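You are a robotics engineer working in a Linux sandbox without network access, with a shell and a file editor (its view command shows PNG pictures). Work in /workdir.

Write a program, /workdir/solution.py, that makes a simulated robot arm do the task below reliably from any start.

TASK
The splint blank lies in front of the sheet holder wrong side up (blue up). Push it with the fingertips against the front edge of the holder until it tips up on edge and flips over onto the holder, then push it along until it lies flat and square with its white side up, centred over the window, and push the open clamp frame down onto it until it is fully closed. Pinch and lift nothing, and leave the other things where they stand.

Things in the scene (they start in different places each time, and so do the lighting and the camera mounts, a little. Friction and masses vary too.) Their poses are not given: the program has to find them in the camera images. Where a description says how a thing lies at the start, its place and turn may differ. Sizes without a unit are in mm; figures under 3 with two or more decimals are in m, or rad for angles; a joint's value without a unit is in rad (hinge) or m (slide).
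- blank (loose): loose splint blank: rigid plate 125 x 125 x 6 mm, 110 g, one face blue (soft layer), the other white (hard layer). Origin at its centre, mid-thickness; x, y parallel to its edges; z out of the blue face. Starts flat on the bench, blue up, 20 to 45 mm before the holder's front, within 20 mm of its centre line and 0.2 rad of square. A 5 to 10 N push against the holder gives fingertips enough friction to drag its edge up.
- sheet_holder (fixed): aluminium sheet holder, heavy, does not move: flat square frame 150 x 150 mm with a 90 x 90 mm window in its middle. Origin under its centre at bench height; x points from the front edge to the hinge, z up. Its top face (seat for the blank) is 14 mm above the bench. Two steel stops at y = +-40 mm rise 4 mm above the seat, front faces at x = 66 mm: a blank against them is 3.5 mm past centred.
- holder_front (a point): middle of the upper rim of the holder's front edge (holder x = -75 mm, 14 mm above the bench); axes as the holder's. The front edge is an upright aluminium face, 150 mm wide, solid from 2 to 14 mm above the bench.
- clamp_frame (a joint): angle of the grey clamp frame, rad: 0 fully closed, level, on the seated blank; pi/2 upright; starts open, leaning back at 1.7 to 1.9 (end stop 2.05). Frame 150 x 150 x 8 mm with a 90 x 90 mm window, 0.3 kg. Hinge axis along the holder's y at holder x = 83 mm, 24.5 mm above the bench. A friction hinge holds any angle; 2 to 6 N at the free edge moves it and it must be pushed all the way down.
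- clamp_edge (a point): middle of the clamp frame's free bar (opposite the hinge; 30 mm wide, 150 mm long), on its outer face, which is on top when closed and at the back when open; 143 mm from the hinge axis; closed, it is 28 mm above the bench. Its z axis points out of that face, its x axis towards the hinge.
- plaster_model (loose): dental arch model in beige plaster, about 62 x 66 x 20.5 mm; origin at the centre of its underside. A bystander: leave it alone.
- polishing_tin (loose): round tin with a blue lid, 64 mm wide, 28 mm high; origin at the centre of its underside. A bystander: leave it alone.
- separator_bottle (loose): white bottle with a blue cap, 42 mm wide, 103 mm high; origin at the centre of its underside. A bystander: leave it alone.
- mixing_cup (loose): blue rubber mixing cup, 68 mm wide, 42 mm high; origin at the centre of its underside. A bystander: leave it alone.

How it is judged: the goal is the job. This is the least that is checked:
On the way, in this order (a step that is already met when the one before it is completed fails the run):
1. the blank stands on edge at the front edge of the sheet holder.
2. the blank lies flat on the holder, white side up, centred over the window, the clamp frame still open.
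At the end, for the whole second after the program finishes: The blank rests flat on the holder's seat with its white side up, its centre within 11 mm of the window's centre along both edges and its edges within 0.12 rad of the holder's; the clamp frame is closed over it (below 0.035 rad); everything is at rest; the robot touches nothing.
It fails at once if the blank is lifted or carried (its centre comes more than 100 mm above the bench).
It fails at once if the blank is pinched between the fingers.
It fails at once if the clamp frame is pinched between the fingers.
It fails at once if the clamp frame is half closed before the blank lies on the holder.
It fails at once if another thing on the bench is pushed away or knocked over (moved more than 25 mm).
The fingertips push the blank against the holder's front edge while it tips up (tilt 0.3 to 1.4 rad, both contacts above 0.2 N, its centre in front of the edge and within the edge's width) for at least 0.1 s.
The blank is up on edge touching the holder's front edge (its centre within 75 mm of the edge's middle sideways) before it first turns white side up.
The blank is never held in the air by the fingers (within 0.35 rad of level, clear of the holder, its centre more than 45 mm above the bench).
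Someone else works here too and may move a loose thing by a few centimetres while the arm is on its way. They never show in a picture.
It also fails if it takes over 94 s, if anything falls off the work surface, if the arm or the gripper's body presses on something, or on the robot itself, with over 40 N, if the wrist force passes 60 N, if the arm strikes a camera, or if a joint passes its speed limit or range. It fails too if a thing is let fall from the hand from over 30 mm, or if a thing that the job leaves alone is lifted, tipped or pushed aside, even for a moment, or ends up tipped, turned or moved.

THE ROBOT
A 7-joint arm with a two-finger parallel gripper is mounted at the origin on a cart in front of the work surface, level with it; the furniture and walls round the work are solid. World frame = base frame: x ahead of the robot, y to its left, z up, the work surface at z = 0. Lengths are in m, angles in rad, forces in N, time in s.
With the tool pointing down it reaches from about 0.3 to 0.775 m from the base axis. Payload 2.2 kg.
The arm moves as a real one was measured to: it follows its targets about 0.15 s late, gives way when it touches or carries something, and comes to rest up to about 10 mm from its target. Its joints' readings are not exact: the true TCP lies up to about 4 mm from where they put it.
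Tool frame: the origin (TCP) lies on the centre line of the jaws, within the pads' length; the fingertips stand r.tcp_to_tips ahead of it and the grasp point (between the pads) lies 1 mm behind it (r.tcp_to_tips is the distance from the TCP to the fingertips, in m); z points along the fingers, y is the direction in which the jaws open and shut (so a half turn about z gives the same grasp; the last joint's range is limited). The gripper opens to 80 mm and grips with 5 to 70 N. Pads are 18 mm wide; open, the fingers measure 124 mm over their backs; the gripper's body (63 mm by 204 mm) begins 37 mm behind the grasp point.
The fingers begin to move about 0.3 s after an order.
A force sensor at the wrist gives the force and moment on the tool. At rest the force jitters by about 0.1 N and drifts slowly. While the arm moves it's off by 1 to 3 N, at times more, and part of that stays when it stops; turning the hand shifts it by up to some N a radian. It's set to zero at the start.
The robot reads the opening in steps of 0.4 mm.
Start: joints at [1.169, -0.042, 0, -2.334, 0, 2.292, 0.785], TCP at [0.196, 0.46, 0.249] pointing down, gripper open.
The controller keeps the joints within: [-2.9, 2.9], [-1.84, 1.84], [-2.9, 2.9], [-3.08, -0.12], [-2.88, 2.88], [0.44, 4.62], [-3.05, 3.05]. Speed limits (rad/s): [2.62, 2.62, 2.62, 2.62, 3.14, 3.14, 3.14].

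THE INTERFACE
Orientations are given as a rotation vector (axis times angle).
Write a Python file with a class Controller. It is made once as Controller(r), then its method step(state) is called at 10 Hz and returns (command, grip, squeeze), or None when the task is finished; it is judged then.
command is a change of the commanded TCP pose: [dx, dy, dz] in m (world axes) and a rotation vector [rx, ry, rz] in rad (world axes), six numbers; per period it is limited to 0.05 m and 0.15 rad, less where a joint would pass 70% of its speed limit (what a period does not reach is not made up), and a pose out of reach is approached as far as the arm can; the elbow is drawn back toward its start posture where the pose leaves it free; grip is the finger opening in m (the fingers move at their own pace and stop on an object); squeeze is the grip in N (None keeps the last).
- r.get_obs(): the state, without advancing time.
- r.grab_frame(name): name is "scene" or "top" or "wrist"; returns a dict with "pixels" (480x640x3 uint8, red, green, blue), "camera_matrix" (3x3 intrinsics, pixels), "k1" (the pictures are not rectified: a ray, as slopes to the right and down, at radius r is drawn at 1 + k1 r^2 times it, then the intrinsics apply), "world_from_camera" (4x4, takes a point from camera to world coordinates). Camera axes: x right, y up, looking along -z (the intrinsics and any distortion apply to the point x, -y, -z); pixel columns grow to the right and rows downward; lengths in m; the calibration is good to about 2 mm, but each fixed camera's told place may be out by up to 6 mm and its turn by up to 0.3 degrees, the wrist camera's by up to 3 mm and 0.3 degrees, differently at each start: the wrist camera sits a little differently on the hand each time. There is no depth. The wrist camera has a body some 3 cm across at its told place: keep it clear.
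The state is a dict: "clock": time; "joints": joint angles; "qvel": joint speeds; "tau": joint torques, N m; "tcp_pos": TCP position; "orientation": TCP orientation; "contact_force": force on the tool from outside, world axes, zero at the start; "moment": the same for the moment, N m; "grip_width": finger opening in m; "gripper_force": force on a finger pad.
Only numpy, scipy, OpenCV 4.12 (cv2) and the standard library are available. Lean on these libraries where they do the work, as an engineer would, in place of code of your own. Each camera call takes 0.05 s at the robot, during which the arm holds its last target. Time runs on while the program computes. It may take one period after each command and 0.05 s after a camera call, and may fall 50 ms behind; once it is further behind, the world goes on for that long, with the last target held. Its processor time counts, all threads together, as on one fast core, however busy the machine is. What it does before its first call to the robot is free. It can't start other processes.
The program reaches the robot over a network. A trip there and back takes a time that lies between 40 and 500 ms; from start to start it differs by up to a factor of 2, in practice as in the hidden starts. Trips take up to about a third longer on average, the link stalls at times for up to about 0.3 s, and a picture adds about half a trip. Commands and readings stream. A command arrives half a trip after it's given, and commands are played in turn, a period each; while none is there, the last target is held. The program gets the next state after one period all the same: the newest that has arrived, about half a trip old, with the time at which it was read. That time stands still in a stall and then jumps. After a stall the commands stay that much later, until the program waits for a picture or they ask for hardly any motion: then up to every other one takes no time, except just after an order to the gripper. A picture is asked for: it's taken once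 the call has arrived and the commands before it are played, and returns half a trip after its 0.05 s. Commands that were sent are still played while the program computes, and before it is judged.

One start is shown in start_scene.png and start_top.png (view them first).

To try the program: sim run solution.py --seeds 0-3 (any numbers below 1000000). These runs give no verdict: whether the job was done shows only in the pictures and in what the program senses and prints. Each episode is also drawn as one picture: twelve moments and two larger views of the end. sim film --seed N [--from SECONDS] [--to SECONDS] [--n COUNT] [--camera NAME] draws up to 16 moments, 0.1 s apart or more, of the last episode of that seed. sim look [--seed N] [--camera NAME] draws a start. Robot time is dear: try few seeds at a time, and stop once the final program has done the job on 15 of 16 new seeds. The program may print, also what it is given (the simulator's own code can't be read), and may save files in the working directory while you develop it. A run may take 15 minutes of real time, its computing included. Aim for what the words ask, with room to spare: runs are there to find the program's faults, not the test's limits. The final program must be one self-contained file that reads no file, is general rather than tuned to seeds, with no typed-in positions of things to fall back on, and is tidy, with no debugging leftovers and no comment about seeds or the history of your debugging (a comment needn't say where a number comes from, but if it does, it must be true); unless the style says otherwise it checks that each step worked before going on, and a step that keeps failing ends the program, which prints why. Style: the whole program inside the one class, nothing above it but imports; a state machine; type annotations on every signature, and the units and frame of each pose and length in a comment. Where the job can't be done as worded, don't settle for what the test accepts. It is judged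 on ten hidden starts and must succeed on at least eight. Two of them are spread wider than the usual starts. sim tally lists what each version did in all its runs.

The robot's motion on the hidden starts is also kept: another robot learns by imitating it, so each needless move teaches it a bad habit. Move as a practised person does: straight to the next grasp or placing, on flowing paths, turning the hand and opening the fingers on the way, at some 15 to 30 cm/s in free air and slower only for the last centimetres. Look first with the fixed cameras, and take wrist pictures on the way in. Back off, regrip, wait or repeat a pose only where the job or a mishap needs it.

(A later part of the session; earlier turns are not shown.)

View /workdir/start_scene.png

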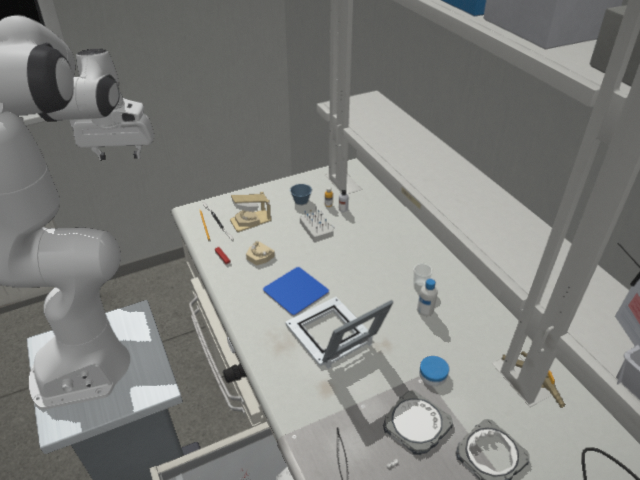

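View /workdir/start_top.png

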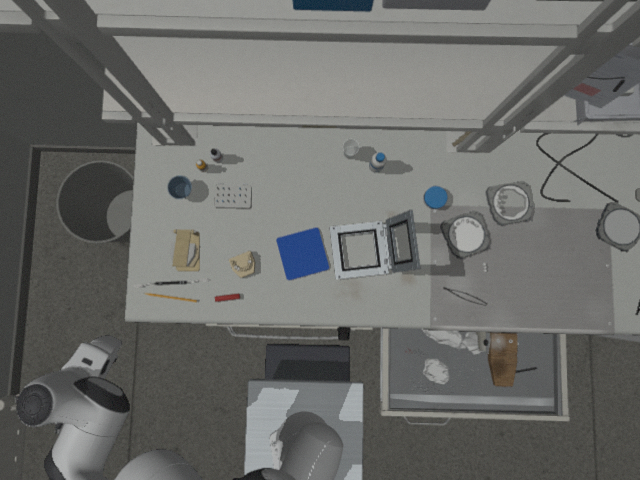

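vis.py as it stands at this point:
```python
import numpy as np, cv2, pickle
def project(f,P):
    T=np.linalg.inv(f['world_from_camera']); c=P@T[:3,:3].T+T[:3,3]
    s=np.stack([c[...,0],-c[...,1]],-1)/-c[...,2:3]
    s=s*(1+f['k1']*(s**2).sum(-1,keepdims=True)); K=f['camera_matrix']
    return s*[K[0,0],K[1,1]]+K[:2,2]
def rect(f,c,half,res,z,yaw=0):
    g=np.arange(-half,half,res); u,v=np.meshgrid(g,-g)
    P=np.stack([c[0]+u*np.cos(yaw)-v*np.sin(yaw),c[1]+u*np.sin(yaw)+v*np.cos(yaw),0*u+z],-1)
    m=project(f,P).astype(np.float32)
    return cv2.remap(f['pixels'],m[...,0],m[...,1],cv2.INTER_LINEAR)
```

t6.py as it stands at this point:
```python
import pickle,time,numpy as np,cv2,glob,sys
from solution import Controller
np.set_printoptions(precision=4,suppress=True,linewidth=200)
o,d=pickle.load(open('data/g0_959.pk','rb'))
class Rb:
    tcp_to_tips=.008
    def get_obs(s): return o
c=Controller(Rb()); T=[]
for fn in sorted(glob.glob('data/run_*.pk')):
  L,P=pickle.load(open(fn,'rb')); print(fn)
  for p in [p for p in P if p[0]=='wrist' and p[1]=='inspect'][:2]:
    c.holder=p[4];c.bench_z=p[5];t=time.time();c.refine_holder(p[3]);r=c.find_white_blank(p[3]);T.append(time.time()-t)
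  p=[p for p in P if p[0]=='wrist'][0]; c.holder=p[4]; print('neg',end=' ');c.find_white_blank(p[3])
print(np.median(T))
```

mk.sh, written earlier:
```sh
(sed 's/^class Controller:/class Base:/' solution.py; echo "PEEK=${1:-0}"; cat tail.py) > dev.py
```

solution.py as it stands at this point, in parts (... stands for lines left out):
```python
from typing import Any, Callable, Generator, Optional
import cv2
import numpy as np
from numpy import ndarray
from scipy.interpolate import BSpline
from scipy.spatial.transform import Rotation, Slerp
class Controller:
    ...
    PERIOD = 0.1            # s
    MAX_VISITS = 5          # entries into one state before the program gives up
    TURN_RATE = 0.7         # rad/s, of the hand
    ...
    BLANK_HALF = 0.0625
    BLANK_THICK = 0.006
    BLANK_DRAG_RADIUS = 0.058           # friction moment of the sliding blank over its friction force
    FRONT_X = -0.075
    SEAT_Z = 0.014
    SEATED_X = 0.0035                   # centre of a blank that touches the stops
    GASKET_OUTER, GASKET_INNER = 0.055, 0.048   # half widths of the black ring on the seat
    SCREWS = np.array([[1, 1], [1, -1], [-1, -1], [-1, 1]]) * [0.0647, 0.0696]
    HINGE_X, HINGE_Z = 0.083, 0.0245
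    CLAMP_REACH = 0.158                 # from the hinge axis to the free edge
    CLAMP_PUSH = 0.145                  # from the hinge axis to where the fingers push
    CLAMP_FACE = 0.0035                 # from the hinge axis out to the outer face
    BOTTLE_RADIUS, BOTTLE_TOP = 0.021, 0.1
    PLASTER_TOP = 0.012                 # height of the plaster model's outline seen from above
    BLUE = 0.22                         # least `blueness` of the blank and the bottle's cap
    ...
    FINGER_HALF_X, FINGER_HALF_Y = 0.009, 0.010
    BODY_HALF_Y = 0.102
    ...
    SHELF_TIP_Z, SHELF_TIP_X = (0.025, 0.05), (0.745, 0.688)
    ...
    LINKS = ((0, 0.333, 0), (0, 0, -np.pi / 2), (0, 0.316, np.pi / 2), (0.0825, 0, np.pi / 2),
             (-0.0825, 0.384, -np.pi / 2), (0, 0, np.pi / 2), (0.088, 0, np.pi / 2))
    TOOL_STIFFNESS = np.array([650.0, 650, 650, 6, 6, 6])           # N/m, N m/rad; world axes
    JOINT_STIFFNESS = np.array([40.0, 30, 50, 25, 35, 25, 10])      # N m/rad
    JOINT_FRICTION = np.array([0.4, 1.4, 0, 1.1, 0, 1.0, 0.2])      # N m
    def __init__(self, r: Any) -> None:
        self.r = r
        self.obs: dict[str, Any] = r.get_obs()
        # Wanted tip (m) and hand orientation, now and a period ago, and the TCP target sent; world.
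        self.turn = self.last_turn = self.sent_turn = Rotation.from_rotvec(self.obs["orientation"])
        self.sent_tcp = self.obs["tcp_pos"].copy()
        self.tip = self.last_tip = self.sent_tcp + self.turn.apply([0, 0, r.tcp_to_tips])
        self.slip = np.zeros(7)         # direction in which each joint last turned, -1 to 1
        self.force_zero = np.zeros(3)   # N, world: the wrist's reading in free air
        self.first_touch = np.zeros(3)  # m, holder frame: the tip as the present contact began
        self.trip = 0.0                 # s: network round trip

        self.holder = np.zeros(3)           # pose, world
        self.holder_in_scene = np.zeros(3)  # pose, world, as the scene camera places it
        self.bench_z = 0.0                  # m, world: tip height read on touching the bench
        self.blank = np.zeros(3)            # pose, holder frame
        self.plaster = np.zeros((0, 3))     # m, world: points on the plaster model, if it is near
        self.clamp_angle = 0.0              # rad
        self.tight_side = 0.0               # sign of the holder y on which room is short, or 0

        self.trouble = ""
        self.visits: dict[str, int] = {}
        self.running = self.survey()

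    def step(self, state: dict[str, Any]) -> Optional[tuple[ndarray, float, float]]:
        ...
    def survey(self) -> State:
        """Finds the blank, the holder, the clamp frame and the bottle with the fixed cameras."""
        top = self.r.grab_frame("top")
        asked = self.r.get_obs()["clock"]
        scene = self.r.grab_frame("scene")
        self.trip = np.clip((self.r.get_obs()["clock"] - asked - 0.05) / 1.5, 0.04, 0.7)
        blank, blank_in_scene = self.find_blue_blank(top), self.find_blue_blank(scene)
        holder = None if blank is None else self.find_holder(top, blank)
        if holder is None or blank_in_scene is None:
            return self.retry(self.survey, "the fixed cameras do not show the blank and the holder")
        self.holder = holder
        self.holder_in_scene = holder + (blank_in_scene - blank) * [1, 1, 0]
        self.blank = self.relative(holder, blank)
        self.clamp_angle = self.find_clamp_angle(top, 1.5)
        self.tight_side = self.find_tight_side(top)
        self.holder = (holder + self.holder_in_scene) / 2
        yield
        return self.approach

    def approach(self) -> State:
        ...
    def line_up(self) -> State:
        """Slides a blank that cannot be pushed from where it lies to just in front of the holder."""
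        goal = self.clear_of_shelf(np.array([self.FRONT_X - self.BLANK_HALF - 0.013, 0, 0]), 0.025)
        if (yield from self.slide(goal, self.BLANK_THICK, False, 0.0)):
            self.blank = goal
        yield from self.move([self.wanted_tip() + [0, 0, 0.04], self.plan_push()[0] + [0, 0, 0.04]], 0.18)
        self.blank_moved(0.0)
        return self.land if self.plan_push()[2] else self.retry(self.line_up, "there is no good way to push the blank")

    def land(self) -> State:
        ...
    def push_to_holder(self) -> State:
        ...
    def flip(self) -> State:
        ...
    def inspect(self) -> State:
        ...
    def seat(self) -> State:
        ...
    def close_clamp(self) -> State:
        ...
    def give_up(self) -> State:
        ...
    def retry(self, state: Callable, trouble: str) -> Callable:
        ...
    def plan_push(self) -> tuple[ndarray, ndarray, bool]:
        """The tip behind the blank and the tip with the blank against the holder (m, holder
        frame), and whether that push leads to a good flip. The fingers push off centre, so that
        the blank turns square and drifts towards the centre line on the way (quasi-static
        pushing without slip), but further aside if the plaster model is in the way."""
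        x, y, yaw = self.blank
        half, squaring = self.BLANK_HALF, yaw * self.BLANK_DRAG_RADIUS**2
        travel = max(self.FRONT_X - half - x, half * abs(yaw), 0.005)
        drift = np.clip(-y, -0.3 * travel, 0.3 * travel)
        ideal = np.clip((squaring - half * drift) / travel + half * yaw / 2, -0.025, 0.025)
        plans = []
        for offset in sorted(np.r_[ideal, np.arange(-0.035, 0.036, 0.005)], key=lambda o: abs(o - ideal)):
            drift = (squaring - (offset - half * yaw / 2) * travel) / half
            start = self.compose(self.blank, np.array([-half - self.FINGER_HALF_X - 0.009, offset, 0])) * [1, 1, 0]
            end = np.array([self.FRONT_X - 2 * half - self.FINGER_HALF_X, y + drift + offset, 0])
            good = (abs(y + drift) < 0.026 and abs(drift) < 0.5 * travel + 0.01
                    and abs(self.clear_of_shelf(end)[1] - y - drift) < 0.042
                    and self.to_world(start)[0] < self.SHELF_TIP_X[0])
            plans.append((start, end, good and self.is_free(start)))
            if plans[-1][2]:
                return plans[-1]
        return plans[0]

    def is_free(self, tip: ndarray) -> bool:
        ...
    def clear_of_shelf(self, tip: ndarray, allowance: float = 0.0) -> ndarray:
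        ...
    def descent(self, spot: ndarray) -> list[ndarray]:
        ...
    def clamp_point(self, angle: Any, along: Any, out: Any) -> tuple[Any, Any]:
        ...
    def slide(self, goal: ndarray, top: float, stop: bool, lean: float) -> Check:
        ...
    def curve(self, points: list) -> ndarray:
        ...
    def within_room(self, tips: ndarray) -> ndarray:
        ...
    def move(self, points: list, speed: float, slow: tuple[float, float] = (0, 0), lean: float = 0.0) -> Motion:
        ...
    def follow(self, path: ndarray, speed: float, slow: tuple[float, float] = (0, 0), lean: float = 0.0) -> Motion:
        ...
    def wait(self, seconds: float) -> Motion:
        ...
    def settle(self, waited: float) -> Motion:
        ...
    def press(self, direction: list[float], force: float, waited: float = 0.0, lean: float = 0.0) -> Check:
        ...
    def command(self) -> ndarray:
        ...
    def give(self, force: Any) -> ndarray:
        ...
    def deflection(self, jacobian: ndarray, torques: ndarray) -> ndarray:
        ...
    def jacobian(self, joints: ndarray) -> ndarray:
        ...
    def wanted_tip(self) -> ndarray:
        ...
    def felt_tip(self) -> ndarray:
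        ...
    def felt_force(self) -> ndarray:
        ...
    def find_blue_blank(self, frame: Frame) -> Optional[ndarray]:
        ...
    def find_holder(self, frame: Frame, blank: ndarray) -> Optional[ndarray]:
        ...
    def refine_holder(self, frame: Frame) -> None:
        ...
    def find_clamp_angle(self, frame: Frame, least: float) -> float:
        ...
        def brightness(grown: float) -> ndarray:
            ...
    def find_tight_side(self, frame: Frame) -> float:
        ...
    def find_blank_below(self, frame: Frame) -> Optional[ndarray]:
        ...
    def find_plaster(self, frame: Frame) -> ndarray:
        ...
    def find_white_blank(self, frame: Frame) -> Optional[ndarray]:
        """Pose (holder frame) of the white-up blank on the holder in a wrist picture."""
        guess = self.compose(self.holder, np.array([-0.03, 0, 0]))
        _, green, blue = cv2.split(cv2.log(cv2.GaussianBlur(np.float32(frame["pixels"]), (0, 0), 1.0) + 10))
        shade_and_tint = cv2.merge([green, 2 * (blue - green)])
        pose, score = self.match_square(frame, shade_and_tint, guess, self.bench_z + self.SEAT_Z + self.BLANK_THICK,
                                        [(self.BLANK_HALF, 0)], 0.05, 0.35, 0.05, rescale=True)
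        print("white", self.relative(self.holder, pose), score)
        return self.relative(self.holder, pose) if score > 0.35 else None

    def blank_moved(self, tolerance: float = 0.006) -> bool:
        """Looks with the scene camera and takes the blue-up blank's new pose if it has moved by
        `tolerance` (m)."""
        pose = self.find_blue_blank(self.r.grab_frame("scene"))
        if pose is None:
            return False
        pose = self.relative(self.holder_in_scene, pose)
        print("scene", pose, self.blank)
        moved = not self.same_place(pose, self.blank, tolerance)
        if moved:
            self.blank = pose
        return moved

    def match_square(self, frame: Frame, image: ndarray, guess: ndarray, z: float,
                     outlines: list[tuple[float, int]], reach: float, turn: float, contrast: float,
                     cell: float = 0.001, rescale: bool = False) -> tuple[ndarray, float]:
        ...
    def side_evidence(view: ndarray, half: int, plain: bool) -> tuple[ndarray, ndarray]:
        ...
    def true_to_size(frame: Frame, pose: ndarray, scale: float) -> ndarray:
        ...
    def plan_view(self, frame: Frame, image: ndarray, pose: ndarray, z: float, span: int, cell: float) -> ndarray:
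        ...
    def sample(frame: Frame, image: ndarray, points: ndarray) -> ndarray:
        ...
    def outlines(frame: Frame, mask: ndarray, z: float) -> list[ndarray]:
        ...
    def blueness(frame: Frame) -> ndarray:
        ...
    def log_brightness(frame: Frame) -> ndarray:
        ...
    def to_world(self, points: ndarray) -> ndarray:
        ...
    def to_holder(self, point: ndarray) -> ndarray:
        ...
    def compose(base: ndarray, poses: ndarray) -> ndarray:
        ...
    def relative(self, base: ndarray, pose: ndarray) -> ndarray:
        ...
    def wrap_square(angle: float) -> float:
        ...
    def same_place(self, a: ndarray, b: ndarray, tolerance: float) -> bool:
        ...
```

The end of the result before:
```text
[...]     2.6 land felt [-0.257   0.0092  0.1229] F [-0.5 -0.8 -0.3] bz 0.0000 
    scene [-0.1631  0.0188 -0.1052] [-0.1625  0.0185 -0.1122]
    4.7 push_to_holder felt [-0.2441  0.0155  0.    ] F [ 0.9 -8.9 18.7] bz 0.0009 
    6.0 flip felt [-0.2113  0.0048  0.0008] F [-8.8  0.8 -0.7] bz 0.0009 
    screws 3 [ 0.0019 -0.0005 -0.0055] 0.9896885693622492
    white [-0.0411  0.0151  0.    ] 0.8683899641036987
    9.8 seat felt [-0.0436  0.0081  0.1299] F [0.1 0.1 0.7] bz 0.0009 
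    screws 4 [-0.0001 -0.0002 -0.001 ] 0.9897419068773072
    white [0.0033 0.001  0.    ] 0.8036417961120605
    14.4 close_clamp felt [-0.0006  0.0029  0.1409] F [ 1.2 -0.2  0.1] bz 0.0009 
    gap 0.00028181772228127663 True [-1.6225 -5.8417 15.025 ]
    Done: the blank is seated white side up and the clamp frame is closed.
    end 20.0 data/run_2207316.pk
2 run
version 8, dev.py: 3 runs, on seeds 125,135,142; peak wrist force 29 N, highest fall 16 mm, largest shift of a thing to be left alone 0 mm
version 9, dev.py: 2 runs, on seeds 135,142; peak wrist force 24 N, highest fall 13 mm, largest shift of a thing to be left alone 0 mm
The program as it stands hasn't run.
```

```bash
cd /workdir; cat > faults.py <<'E'


Logged=Controller
class Controller(Logged):
    def shove(s,d):
        stale=s.blank.copy(); goal=stale+d
        yield from s.move([np.r_[stale[:2],.1]],.27)
        s.blank=stale*[1,1,0]
        yield from s.slide(goal*[1,1,0],.006,False,0.)
        s.blank=stale; print('--- shoved by',d)
    def approach(s):
        if MODE=='A' and s.visits['approach']==1:
            yield from s.shove(np.array([.008,.038*np.sign(s.blank[1]),0]))
            yield from s.move([s.wanted_tip()+[0,0,.1],[-.33,-.1,.2]],.25)
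        return (yield from super().approach())
    def land(s):
        if MODE=='B' and s.visits['land']==1:
            yield from s.shove(np.array([-.028,-.012,0]))
            yield from s.move([s.wanted_tip()+[0,0,.06],s.plan_push()[0]+[0,0,.11]],.25)
        return (yield from super().land())
    def flip(s):
        if MODE=='C' and s.visits['flip']==1:
            yield from s.move([s.wanted_tip()+[-.02,0,0],s.wanted_tip()+[-.02,0,.1],[-.04,0,.13]],.15)
            return s.inspect
        return (yield from super().flip())
    def close_clamp(s):
        if MODE=='C' and s.visits['close_clamp']==1: s.clamp_angle=1.25
        return (yield from super().close_clamp())
E
sh mk.sh 0; for m in A:12 B:13 C:14; do (cat dev.py; echo "MODE='${m%:*}'"; cat faults.py) > devf.py; sim run devf.py --seeds ${m#*:} | grep -v -e survey -e plaster -e bottle; done; sim tally | tail -4
```

```text
seed 12: ran (31.75 s, 0.48 s of it while the program computed)
  peaks (forces smoothed over 0.04 s; joint_speed as a share of its limit): {'wrist_N': 13.58, 'joint_speed': 0.24}
  printed:
    holder [ 0.6223 -0.106  -1.7034] 0.756015419960022
    clamp 1.85 0.29515812
    0.6 approach felt [-0.5075 -0.499   0.2403] F [ 0.  -0.1 -0.2] bz 0.0000 trip 0.07
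    --- shoved by [ 0.008 -0.038  0.   ]
    blue [-0.1649 -0.0478 -0.1314] 0.5174338221549988 [-0.1724 -0.0101 -0.1533]
    scene [-0.1656 -0.0489 -0.1333] [-0.1724 -0.0101 -0.1533]
    8.8 line_up felt [-0.2574 -0.0296  0.1178] F [-0.3 -0.6 -1.1] bz 0.0000 
    scene [-0.1501  0.001  -0.1233] [-0.1505  0.      0.    ]
    13.5 land felt [-0.2209 -0.004   0.0441] F [-0.2 -0.5 -0.1] bz 0.0000 
    scene [-0.1501  0.001  -0.1233] [-0.1501  0.001  -0.1233]
    15.0 push_to_holder felt [-0.2337 -0.0175  0.    ] F [ 2.  -5.3  8.2] bz 0.0023 
    16.3 flip felt [-0.2077 -0.0254  0.0001] F [-5.9  1.1  0.3] bz 0.0023 
    screws 4 [0.0029 0.001  0.0047] 0.9916793451779827
    white [-0.0461  0.001   0.    ] 0.6733608245849609
    20.0 seat felt [-0.041  -0.0276  0.1303] F [-0.7  0.1 -0.1] bz 0.0023 
    screws 4 [-0.0001 -0.0008 -0.0019] 0.9907066106963541
    white [ 0.0023 -0.      0.    ] 0.5650184154510498
    24.5 close_clamp felt [-0.0003  0.0019  0.1425] F [-0.2 -0.2 -0.1] bz 0.0023 
    gap 6.931577305070019e-06 True [ 0.3965 -5.3729 11.2422]
    Done: the blank is seated white side up and the clamp frame is closed.
    end 30.3 data/run_2208481.pk
seed 12 drawn, picture: /workdir/pics/film_23_12.png
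1 run
seed 13: stopped at 11.52 s: the arm or the gripper's body pressed on something with over 40 N (gripper body/arm wrist3 on bur_box_c0) (11.52 s, 0.18 s of it while the program computed)
  peaks (forces smoothed over 0.04 s; joint_speed as a share of its limit): {'wrist_N': 41.41, 'joint_speed': 0.22}
  printed:
    holder [ 0.5831 -0.101  -1.6667] 0.6689702272415161
    clamp 1.8450000000000002 0.2865749
    0.5 approach felt [-0.5203 -0.4378  0.2403] F [-0.   0.1  0. ] bz 0.0000 trip 0.05
    blue [-0.1766  0.0206 -0.1983] 0.6293545365333557 [-0.1805  0.0189 -0.1983]
    3.0 land felt [-0.2629  0.0178  0.1177] F [ 0.2  0.1 -1.1] bz 0.0000 
    --- shoved by [-0.028 -0.012  0.   ]
    scene [-0.2106  0.0067 -0.2553] [-0.1805  0.0189 -0.1983]
    Setback: the blank was moved.
    8.9 approach felt [-0.2601  0.0299  0.0083] F [ 2.5 -3.5 10.8] bz 0.0000 trip 0.05
    blue [-0.21    0.0069 -0.2553] 0.5657225847244263 [-0.2106  0.0067 -0.2553]
    10.1 land felt [-0.2868  0.02    0.1133] F [0.8 1.  1.2] bz 0.0000 
seed 13 drawn, picture: /workdir/pics/film_24_13.png
1 run
seed 14: ran (37.51 s, 0.57 s of it while the program computed)
  peaks (forces smoothed over 0.04 s; joint_speed as a share of its limit): {'wrist_N': 17.71, 'joint_speed': 0.36}
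  printed:
    holder [ 0.6258 -0.1023 -1.4204] 0.762444257736206
    clamp 1.7650000000000001 0.291794
    0.5 approach felt [-0.6177 -0.3428  0.2403] F [-0.1 -0.2  0.1] bz 0.0000 trip 0.04
    blue [-0.1548  0.0046  0.0822] 0.5984518527984619 [-0.166   0.0025  0.0822]
    2.9 land felt [-0.2609  0.0007  0.1174] F [-0.9 -0.2 -1. ] bz 0.0000 
    scene [-0.1659  0.0024  0.0731] [-0.166   0.0025  0.0822]
    4.9 push_to_holder felt [-0.2426  0.011   0.    ] F [ 4.7 -8.  15. ] bz 0.0020 
    6.3 flip felt [-0.2096  0.0172  0.002 ] F [-6.5 -1.7  2.7] bz 0.0020 
    screws 4 [ 0.003  -0.0006 -0.0029] 0.9878864405189564
    white [-0.0145  0.0141  0.    ] 0.5430066585540771
    8.6 seat felt [-0.0507  0.0011  0.1309] F [ 1.   0.3 -0.9] bz 0.0020 
    screws 4 [-0.0003 -0.0004 -0.001 ] 0.9860238497751401
    white [ 0.0149 -0.0135  0.    ] 0.5752338171005249
    Setback: the blank is not over the window.
    screws 4 [-0.      0.0001 -0.001 ] 0.9860238497751401
    white [0.0149 0.0141 0.    ] 0.5832617282867432
    Setback: the blank is not over the window.
    screws 4 [ 0.     -0.0002  0.    ] 0.9870546352249273
    white [ 0.0159 -0.0135  0.    ] 0.5806921720504761
    Setback: the blank is not over the window.
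    screws 4 [0.0001 0.0002 0.0009] 0.9860916134119708
    white [ 0.0149 -0.0145  0.    ] 0.5874269604682922
    Setback: the blank is not over the window.
    Giving up: the blank is not over the window.
    35.2 give_up felt [-0.0036  0.0023  0.1448] F [ 0.6 -0.9  0.4] bz 0.0020 
    end 36.2 data/run_2209755.pk
seed 14 drawn, picture: /workdir/pics/film_25_14.png
1 run
version 10, devf.py: 1 runs, on seeds 12; peak wrist force 14 N, highest fall 13 mm, largest shift of a thing to be left alone 0 mm
version 11, devf.py: 1 runs, on seeds 13; peak wrist force 41 N, highest fall 0 mm, largest shift of a thing to be left alone 0 mm
version 12, devf.py: 1 runs, on seeds 14; peak wrist force 18 N, highest fall 0 mm, largest shift of a thing to be left alone 0 mm
The program as it stands hasn't run.
```

```bash
cd /workdir; cat > t10.py <<'E'
from vis import *
from scipy.optimize import least_squares
np.set_printoptions(precision=4,suppress=True)
L,P=pickle.load(open('data/e1.pk','rb'))
A,B,C=P[1][3],P[3][3],P[5][3]
def tri(*obs):
    r=least_squares(lambda p:np.concatenate([project(f,p)-np.array(q) for f,q in obs]),[.67,.2,.03]); print(r.x,np.abs(r.fun).max().round(1))
tri((A,(250,100)),(B,(203,158)),(C,(147,222)))
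tri((A,(200,106)),(B,(97,165)))
tri((A,(257,146)),(B,(220,255)),(C,(181,367)))
tri((A,(205,152)),(B,(110,263)),(C,(22,372)))
tri((A,(158,155)),(B,(18,263)))
tri((A,(188,60)),(B,(63,62)))
o,d=pickle.load(open('data/g0_959.pk','rb'))
ims=[rect(f,(0.665,0.2),0.1,0.0004,0.016)[...,::-1] for f in (A,d['top'])]
cv2.imwrite('z.png',np.hstack(ims))
E
python3 t10.py; sim film --seed 13 --from 10.6 --to 11.5 --n 4 --camera wrist
```

View /workdir/z.png

View /workdir/pics/film_24_13.png

```text
[0.6802 0.1924 0.0475] 0.8
[0.6622 0.192  0.0439] 0.0
[0.6807 0.1768 0.0482] 0.6
[0.6621 0.1762 0.0468] 0.8
[0.6443 0.1765 0.0441] 0.2
[0.6609 0.2078 0.045 ] 0.6
picture: /workdir/pics/part_2_13.png
```

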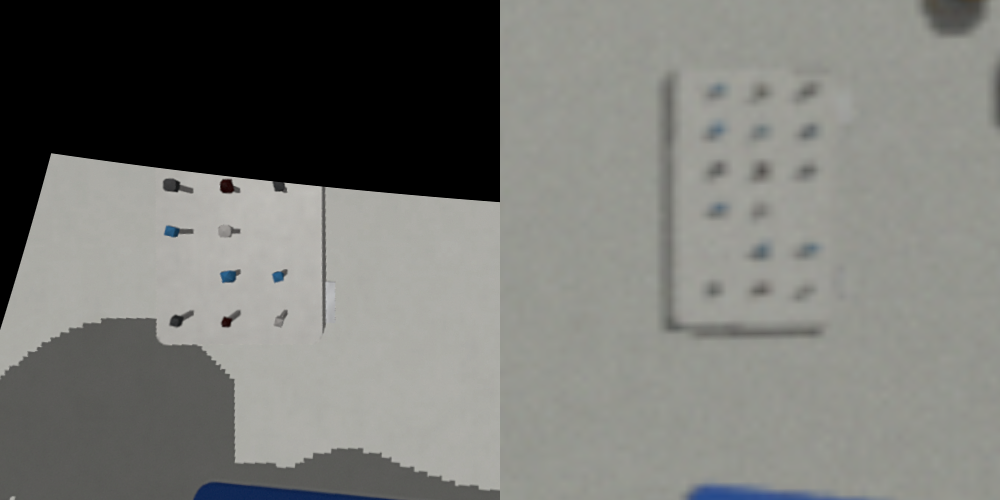

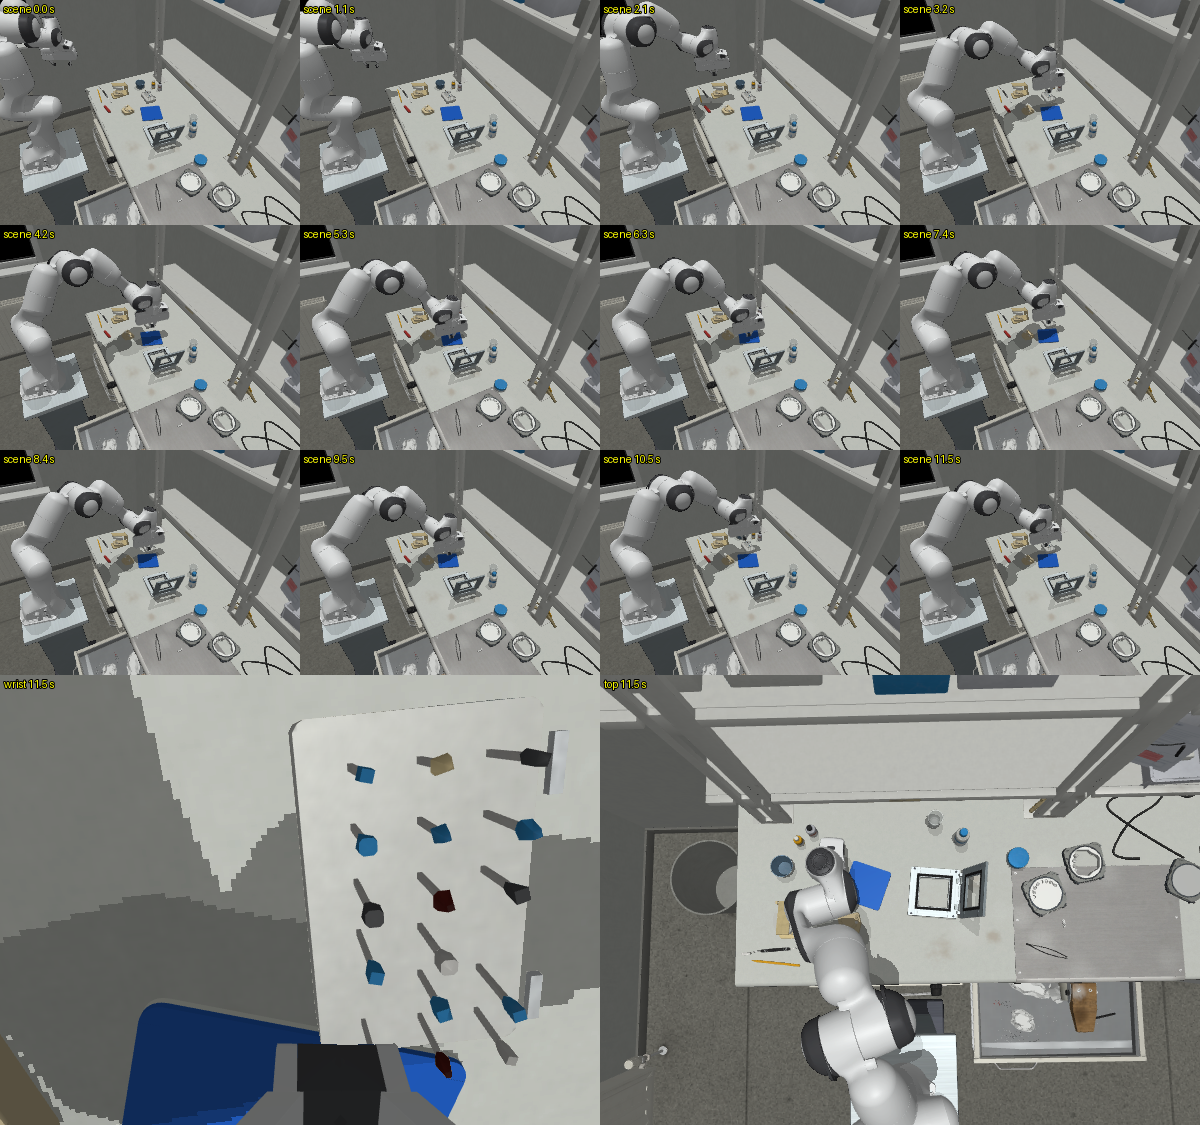

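```bash
cd /workdir; python3 - <<'E'
s=open('solution.py').read()
def rep(a,b):
    global s
    assert a in s, a
    s=s.replace(a,b)
rep('''        guess = self.compose(self.holder, np.array([-0.03, 0, 0]))
''','''        ring_x = -(self.GASKET_OUTER + self.GASKET_INNER) / 2
        front = self.plan_view(frame, np.float32(frame["pixels"]), self.compose(self.holder, np.array([ring_x, 0, 0])),
                               self.bench_z + self.SEAT_Z, 12, 0.001)
        red, green, blue = np.nan_to_num(np.median(front, axis=0)).T
        print("ring", np.sort(green)[3] / np.median(green))
        if np.sort(green)[3] < 0.4 * np.median(green) or np.median(blue) > 1.5 * np.median(red):
            return None     # the black ring's front bar lies bare, or under the blue side
        guess = self.compose(self.holder, np.array([-0.03, 0, 0]))
''')
rep("            self.blank = goal\n","            self.blank[:2] = goal[:2]\n")
open('solution.py','w').write(s)
E
sed -i 's/^  p=\[p for p in P if p\[0\]==.wrist.\]\[0\].*$//' t6.py; python3 t6.py | grep ring | awk '{printf "%.2f ",$2}'; echo; sh mk.sh 0; sim run dev.py --seeds 13,147 | grep -v -e survey -e drawn -e bottle
```

```text
1.00 0.99 0.98 0.88 1.00 0.94 1.00 0.84 1.00 0.85 0.99 0.99 1.00 0.84 0.99 0.84 1.00 1.00 1.00 0.84 0.78 1.00 0.99 0.93 1.00 0.92 1.00 0.90 0.99 0.88 1.00 0.98 1.00 1.00 1.00 0.98 1.00 0.87 0.99 0.99 0.46 0.32 
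seed 13: ran (21.81 s, 0.36 s of it while the program computed)
  peaks (forces smoothed over 0.04 s; joint_speed as a share of its limit): {'wrist_N': 16.85, 'joint_speed': 0.42}
  printed:
    holder [ 0.5831 -0.101  -1.6667] 0.6689702272415161
    clamp 1.8450000000000002 0.2865749
    0.5 approach felt [-0.5203 -0.4378  0.2403] F [-0.   0.1  0. ] bz 0.0000 trip 0.05
    blue [-0.1766  0.0206 -0.1983] 0.6293545365333557 [-0.1805  0.0189 -0.1983]
    plaster 456 [0.0035710854134688515, 0.047131112761402166, 0.004886097681930094]
    3.0 land felt [-0.2629  0.0178  0.1177] F [ 0.2  0.1 -1.1] bz 0.0000 
    scene [-0.1799  0.0188 -0.1989] [-0.1805  0.0189 -0.1983]
    5.0 push_to_holder felt [-0.2592  0.0302  0.    ] F [ 3.7 -7.3 14.9] bz 0.0022 
    6.7 flip felt [-0.2096  0.0044  0.0001] F [-6.7  1.8 -0.4] bz 0.0022 
    screws 3 [0.0018 0.     0.003 ] 0.9880224919892491
    ring 0.9961003
    white [-0.0421  0.005   0.    ] 0.7777833938598633
    10.4 seat felt [-0.0438  0.0036  0.1296] F [ 0.1 -0.3  0.4] bz 0.0022 
    screws 4 [-0.0004 -0.0002 -0.001 ] 0.9879507058975144
    ring 0.9632508
    white [0.0033 0.001  0.    ] 0.7702522277832031
    14.8 close_clamp felt [-0.002   0.0039  0.1441] F [ 0.5 -0.4  0.3] bz 0.0022 
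    gap -0.0003683159035988842 True [ 0.403  -5.4862 12.687 ]
    Done: the blank is seated white side up and the clamp frame is closed.
    end 20.4 data/run_2211372.pk
seed 147: ran (21.91 s, 0.48 s of it while the program computed)
  peaks (forces smoothed over 0.04 s; joint_speed as a share of its limit): {'wrist_N': 16.67, 'joint_speed': 0.4}
  printed:
    holder [ 0.6063 -0.1172 -1.6565] 0.7455787658691406
    clamp 1.72 0.28005025
    0.4 approach felt [-0.5422 -0.46    0.2403] F [ 0.2 -0.1 -0.3] bz 0.0000 trip 0.06
    blue [-0.1811 -0.0046  0.1422] 0.691876232624054 [-0.1783 -0.0103  0.1422]
    plaster 427 [0.003670377313250376, 0.03727151017516785]
    2.9 land felt [-0.2556 -0.0398  0.1192] F [ 1.4  1.4 -1.2] bz 0.0000 
    scene [-0.1783 -0.0103  0.1435] [-0.1783 -0.0103  0.1422]
    5.0 push_to_holder felt [-0.2584 -0.024   0.    ] F [ 2.2 -7.3 14.9] bz 0.0020 
    6.7 flip felt [-0.2095 -0.0013  0.0005] F [-6.  -2.5  4.6] bz 0.0020 
    screws 4 [ 0.0026 -0.0013  0.0038] 0.9721895231406646
    ring 0.75251454
    white [-0.0408  0.0032  0.    ] 0.7684181332588196
    10.4 seat felt [-0.0443  0.0011  0.1297] F [-0.3 -0.1 -0.4] bz 0.0020 
    screws 4 [-0.0002 -0.0006  0.001 ] 0.9730784775959289
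    ring 0.9933348
    white [0.0036 0.0011 0.    ] 0.810663640499115
    14.9 close_clamp felt [-0.0031  0.004   0.1441] F [-0.9  0.5  1.5] bz 0.0020 
    gap -4.203988544795867e-05 True [ 0.409  -5.2745 12.4635]
    Done: the blank is seated white side up and the clamp frame is closed.
    end 20.6 data/run_2211383.pk
2 run
```

```bash
cd /workdir; python3 - <<'E'
s=open('solution.py').read()
a=s.index("        ring_x = -("); b=s.index("        guess = self.compose(self.holder, np.array([-0.03, 0, 0]))")
s=s[:a]+'''        if not self.ring_covered(frame):
            return None
'''+s[b:]
s=s.replace('''    def blank_moved(''','''    def ring_covered(self, frame: Frame) -> bool:
        """Whether a wrist picture shows something that is not blue over the black ring's front bar."""
        bar = self.compose(self.holder, np.array([-(self.GASKET_OUTER + self.GASKET_INNER) / 2, 0, 0]))
        patch = self.plan_view(frame, np.float32(frame["pixels"]), bar, self.bench_z + self.SEAT_Z, 12, 0.001)
        before, on, after = (np.median(strip, axis=(0, 1)) for strip in (patch[:, :6], patch[:, 10:15], patch[:, -6:]))
        print("ring", on[1] / min(before[1], after[1]))
        return bool(on[1] > 0.65 * min(before[1], after[1]) and on[2] < 1.5 * on[0])

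    def blank_moved(''')
open('solution.py','w').write(s)
E
python3 t6.py | grep ring | awk '{printf "%.2f ",$2}'; echo
python3 -c "
import cv2,numpy as np
ims=[cv2.resize(cv2.imread('looks/%d.png'%i)[140:300,170:450],None,fx=2.2,fy=2.2) for i in (157,116,107,128,105,114)]
cv2.imwrite('z.png',np.vstack([np.hstack(ims[i:i+2]) for i in (0,2,4)]))"
```

View /workdir/z.png

```text
1.00 1.00 1.02 1.13 1.00 1.08 1.00 1.19 1.00 1.19 1.01 1.01 1.00 1.19 1.01 1.20 1.00 1.00 1.01 1.20 1.61 1.01 1.01 1.08 1.00 1.08 1.00 1.13 1.01 1.14 1.00 1.02 1.01 1.00 1.00 1.02 1.00 1.14 1.01 1.00 0.48 0.32 1.00 1.05 0.75 1.01
```

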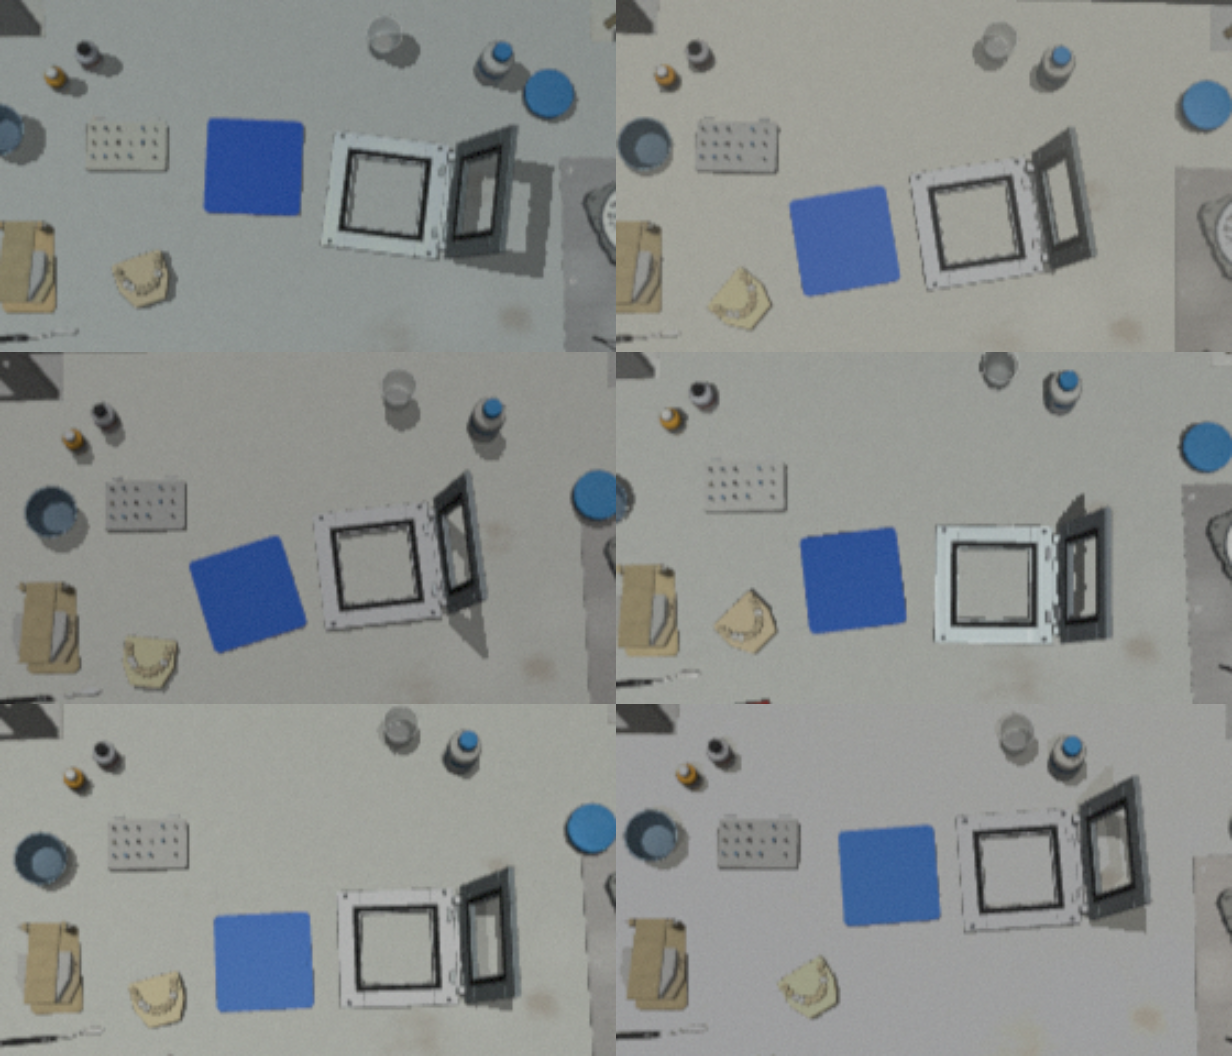

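```bash
cd /workdir; python3 - <<'E'
s=open('solution.py').read()
def rep(a,b):
    global s
    assert a in s, a
    s=s.replace(a,b)
a=s.index("        patch = self.plan_view(frame, np.float32(frame[\"pixels\"]), bar"); b=s.index("    def blank_moved(")
s=s[:a]+'''        z = self.bench_z + self.SEAT_Z
        shade = self.plan_view(frame, self.log_brightness(frame), bar, z, 40, 0.001)
        darker = np.minimum(shade[:, 30], shade[:, 49]) - shade[:, 40]      # than both its sides
        blue = self.plan_view(frame, self.blueness(frame), bar, z, 3, 0.001)
        print("ring", np.percentile(darker, 25))
        return bool(np.percentile(darker, 25) < 0.3 and blue.mean() < self.BLUE)

'''+s[b:]
rep("""        self.blank = self.relative(holder, blank)
""","""        self.blank = self.relative(holder, blank)
        self.rearmost_x = self.blank[0] - 0.012
""")
rep("""        self.plaster = np.zeros((0, 3)) ""","""        self.rearmost_x = 0.0               # m, holder frame: further back, the blank may lie
        #                                     too near the bench's fittings for the fingers to fit
        self.plaster = np.zeros((0, 3)) """)
rep("good = (abs(y + drift) < 0.026 and","good = (x > self.rearmost_x and abs(y + drift) < 0.026 and")
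open('solution.py','w').write(s)
E
python3 t6.py | grep ring | awk '{printf "%.2f ",$2}'; echo
sh mk.sh 0; for m in B:13 C:14; do (cat dev.py; echo "MODE='${m%:*}'"; cat faults.py) > devf.py; sim run devf.py --seeds ${m#*:} | grep -v -e survey -e plaster -e bottle; done; sim run dev.py --seeds 107,116 | grep -v -e survey -e plaster -e bottle -e ring -e screws; sim tally | tail -4
```

```text
-0.00 -0.01 -0.50 -0.12 -0.01 -0.05 -0.00 -0.16 -0.00 -0.15 -0.01 -0.01 -0.00 -0.16 -0.04 -0.19 -0.01 -0.00 -0.01 -0.19 -0.32 -0.01 -0.01 -0.06 -0.00 -0.09 -0.00 -0.12 -0.01 -0.13 -0.00 -0.03 -0.48 -0.01 -0.00 -0.03 -0.02 -0.13 -0.01 -0.01 0.65 0.88 -0.21 -0.07 -0.42 -0.01 
seed 13: ran (32.72 s, 0.42 s of it while the program computed)
  peaks (forces smoothed over 0.04 s; joint_speed as a share of its limit): {'wrist_N': 15.47, 'joint_speed': 0.41}
  printed:
    holder [ 0.5831 -0.101  -1.6667] 0.6689702272415161
    clamp 1.8450000000000002 0.2865749
    0.5 approach felt [-0.5203 -0.4378  0.2403] F [-0.   0.1  0. ] bz 0.0000 trip 0.05
    blue [-0.1766  0.0206 -0.1983] 0.6293545365333557 [-0.1805  0.0189 -0.1983]
    3.0 land felt [-0.2629  0.0178  0.1177] F [ 0.2  0.1 -1.1] bz 0.0000 
    --- shoved by [-0.028 -0.012  0.   ]
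    scene [-0.2106  0.0067 -0.2553] [-0.1805  0.0189 -0.1983]
    Setback: the blank was moved.
    8.9 approach felt [-0.2601  0.03    0.0083] F [ 1.6 -2.2  7.6] bz 0.0000 trip 0.05
    blue [-0.21    0.0069 -0.2553] 0.5657393336296082 [-0.2106  0.0067 -0.2553]
    10.1 line_up felt [-0.2868  0.02    0.1133] F [0.8 1.  1.3] bz 0.0000 
    scene [-0.1562 -0.0014  0.0185] [-0.1505  0.     -0.2553]
    14.7 land felt [-0.2304 -0.008   0.0427] F [-0.9 -0.2  0.7] bz 0.0000 
    scene [-0.1562 -0.0012  0.0073] [-0.1562 -0.0014  0.0185]
    16.1 push_to_holder felt [-0.2375 -0.0064  0.    ] F [ 1.2 -4.   7.9] bz 0.0021 
    17.3 flip felt [-0.2102 -0.0025  0.0001] F [-6.9 -0.4 -0. ] bz 0.0021 
    screws 4 [ 0.0012  0.0002 -0.0009] 0.9880184764987137
    ring -0.20646572
    white [-0.0411  0.003   0.    ] 0.783822774887085
    21.0 seat felt [-0.0419 -0.0012  0.1303] F [ 0.1 -0.2 -0.1] bz 0.0021 
    screws 4 [-0.0002 -0.0007  0.0028] 0.9879540764009477
    ring -0.066720486
    white [0.0033 0.     0.    ] 0.7655588388442993
    25.5 close_clamp felt [-0.0019  0.0053  0.1133] F [ 3.4 -0.1 -0.3] bz 0.0021 
    gap -0.0002543784078647242 True [ 0.6977 -4.3993 11.8484]
    Done: the blank is seated white side up and the clamp frame is closed.
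    end 31.4 data/run_2213016.pk
seed 13 drawn, picture: /workdir/pics/film_28_13.png
1 run
seed 14: ran (33.44 s, 0.24 s of it while the program computed)
  peaks (forces smoothed over 0.04 s; joint_speed as a share of its limit): {'wrist_N': 17.73, 'joint_speed': 0.4}
  printed:
    holder [ 0.6258 -0.1023 -1.4204] 0.762444257736206
    clamp 1.7650000000000001 0.291794
    0.3 approach felt [-0.6177 -0.3428  0.2403] F [ 0.3  0.  -0.2] bz 0.0000 trip 0.04
    blue [-0.1548  0.0046  0.0822] 0.5984143018722534 [-0.166   0.0025  0.0822]
    2.8 land felt [-0.2609  0.0007  0.1173] F [ 0.3 -0.  -0.5] bz 0.0000 
    scene [-0.166   0.0034  0.0731] [-0.166   0.0025  0.0822]
    4.7 push_to_holder felt [-0.2426  0.011   0.    ] F [ 4.9 -7.7 14.9] bz 0.0020 
    6.1 flip felt [-0.2096  0.0172  0.002 ] F [-6.1 -1.8  2.9] bz 0.0020 
    screws 4 [ 0.003  -0.0006 -0.0029] 0.9878864405189564
    ring 0.65072346
    scene [-0.1428  0.0035  0.0054] [-0.166   0.0025  0.0822]
    Setback: the blank did not turn over.
    8.4 approach felt [-0.0503  0.001   0.131 ] F [ 0.5 -0.3  0.2] bz 0.0020 trip 0.04
    blue [-0.1403  0.0036  0.0054] 0.5631532073020935 [-0.1428  0.0035  0.0054]
    9.9 land felt [-0.2205  0.0186  0.1139] F [-1.6 -1.  -0.6] bz 0.0020 
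    scene [-0.1444  0.003  -0.0096] [-0.1428  0.0035  0.0054]
    11.7 push_to_holder felt [-0.226   0.0229  0.    ] F [-0.7 -4.4  8.2] bz 0.0022 
    12.7 flip felt [-0.2148  0.0236  0.0007] F [-11.1   1.6   0.1] bz 0.0022 
    screws 3 [-0.0027 -0.0001 -0.003 ] 0.9909127646335258
    ring -0.020339012
    white [-0.0481  0.004   0.    ] 0.8945176601409912
    16.4 seat felt [-0.0419  0.0263  0.13  ] F [-0.   0.2 -0.1] bz 0.0022 
    screws 4 [-0.0002 -0.0004  0.0028] 0.9879540764009476
    ring -0.18482542
    white [0.0023 0.002  0.    ] 0.872965395450592
    20.8 close_clamp felt [-0.0031  0.0041  0.1446] F [ 0.  -1.   0.5] bz 0.0022 
    gap -0.008381626109507698 True [-1.0438 -2.3851  9.4135]
    clamp 1.8 0.08195237
    Setback: the clamp frame did not close.
    gap -0.0001296807103014358 True [-1.1274 -5.4459 12.6838]
    Done: the blank is seated white side up and the clamp frame is closed.
    end 32.1 data/run_2213687.pk
seed 14 drawn, picture: /workdir/pics/film_29_14.png
1 run
seed 107: ran (21.58 s, 0.48 s of it while the program computed)
  peaks (forces smoothed over 0.04 s; joint_speed as a share of its limit): {'wrist_N': 19.09, 'joint_speed': 0.27}
  printed:
    holder [ 0.5771 -0.0837 -1.4804] 0.7449721097946167
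    clamp 1.6900000000000004 0.26974332
    0.5 approach felt [-0.5756 -0.3318  0.2403] F [-0.1  0.2  0.2] bz 0.0000 trip 0.07
    blue [-0.1741 -0.0154  0.1983] 0.7244278192520142 [-0.1695 -0.0176  0.1983]
    2.8 land felt [-0.2483 -0.0374  0.1206] F [-1.   0.9 -1.3] bz 0.0000 
    scene [-0.1695 -0.0176  0.1984] [-0.1695 -0.0176  0.1983]
    4.9 push_to_holder felt [-0.2496 -0.0274  0.    ] F [ 1.9 -8.9 16.8] bz 0.0016 
    6.5 flip felt [-0.2092 -0.0013  0.0008] F [-6.1 -3.3  4.4] bz 0.0016 
    white [-0.0418 -0.002   0.    ] 0.7451215982437134
    10.2 seat felt [-0.0434  0.004   0.1295] F [0.1 0.3 0. ] bz 0.0016 
    white [0.0036 0.0011 0.    ] 0.6788551211357117
    14.6 close_clamp felt [-0.0012  0.002   0.1425] F [-0.6 -0.3  0.2] bz 0.0016 
    gap 0.0002885688087731174 True [-0.3898 -5.4167 12.2178]
    Done: the blank is seated white side up and the clamp frame is closed.
    end 20.2 data/run_2214222.pk
seed 116: ran (21.61 s, 0.29 s of it while the program computed)
  peaks (forces smoothed over 0.04 s; joint_speed as a share of its limit): {'wrist_N': 18.58, 'joint_speed': 0.29}
  printed:
    holder [ 0.5687 -0.0838 -1.3848] 0.6286166906356812
    clamp 1.74 0.2879641
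    0.4 approach felt [-0.6047 -0.2656  0.2403] F [ 0.  -0.1 -0.3] bz 0.0000 trip 0.05
    blue [-0.1676  0.0093  0.0075] 0.6843885183334351 [-0.1686  0.0052  0.0075]
    2.7 land felt [-0.253   0.0032  0.119 ] F [ 1.1  1.  -1.7] bz 0.0000 
    scene [-0.1696  0.0052  0.0227] [-0.1686  0.0052  0.0075]
    4.6 push_to_holder felt [-0.249  0.014  0.   ] F [ 0.8 -8.9 16.5] bz 0.0017 
    6.6 flip felt [-0.2054  0.01    0.0002] F [-4.9 -0.   0.1] bz 0.0017 
    white [-0.0409  0.0019  0.    ] 0.7910768389701843
    10.3 seat felt [-0.0417  0.0163  0.1261] F [0.4 0.7 0.2] bz 0.0017 
    white [0.0036 0.0011 0.    ] 0.6834122538566589
    14.8 close_clamp felt [-0.0014  0.0018  0.144 ] F [ 0.5  0.2 -0.3] bz 0.0017 
    gap 0.00016505698438419245 True [-1.0139 -5.6233 12.4348]
    Done: the blank is seated white side up and the clamp frame is closed.
    end 20.2 data/run_2214237.pk
seed 107 drawn, picture: /workdir/pics/film_31_107.png
seed 116 drawn, picture: /workdir/pics/film_31_116.png
2 run
version 14, devf.py: 1 runs, on seeds 13; peak wrist force 16 N, highest fall 17 mm, largest shift of a thing to be left alone 0 mm
version 15, devf.py: 1 runs, on seeds 14; peak wrist force 18 N, highest fall 12 mm, largest shift of a thing to be left alone 0 mm
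version 16, dev.py: 2 runs, on seeds 107,116; peak wrist force 19 N, highest fall 16 mm, largest shift of a thing to be left alone 0 mm
The program as it stands hasn't run.
```

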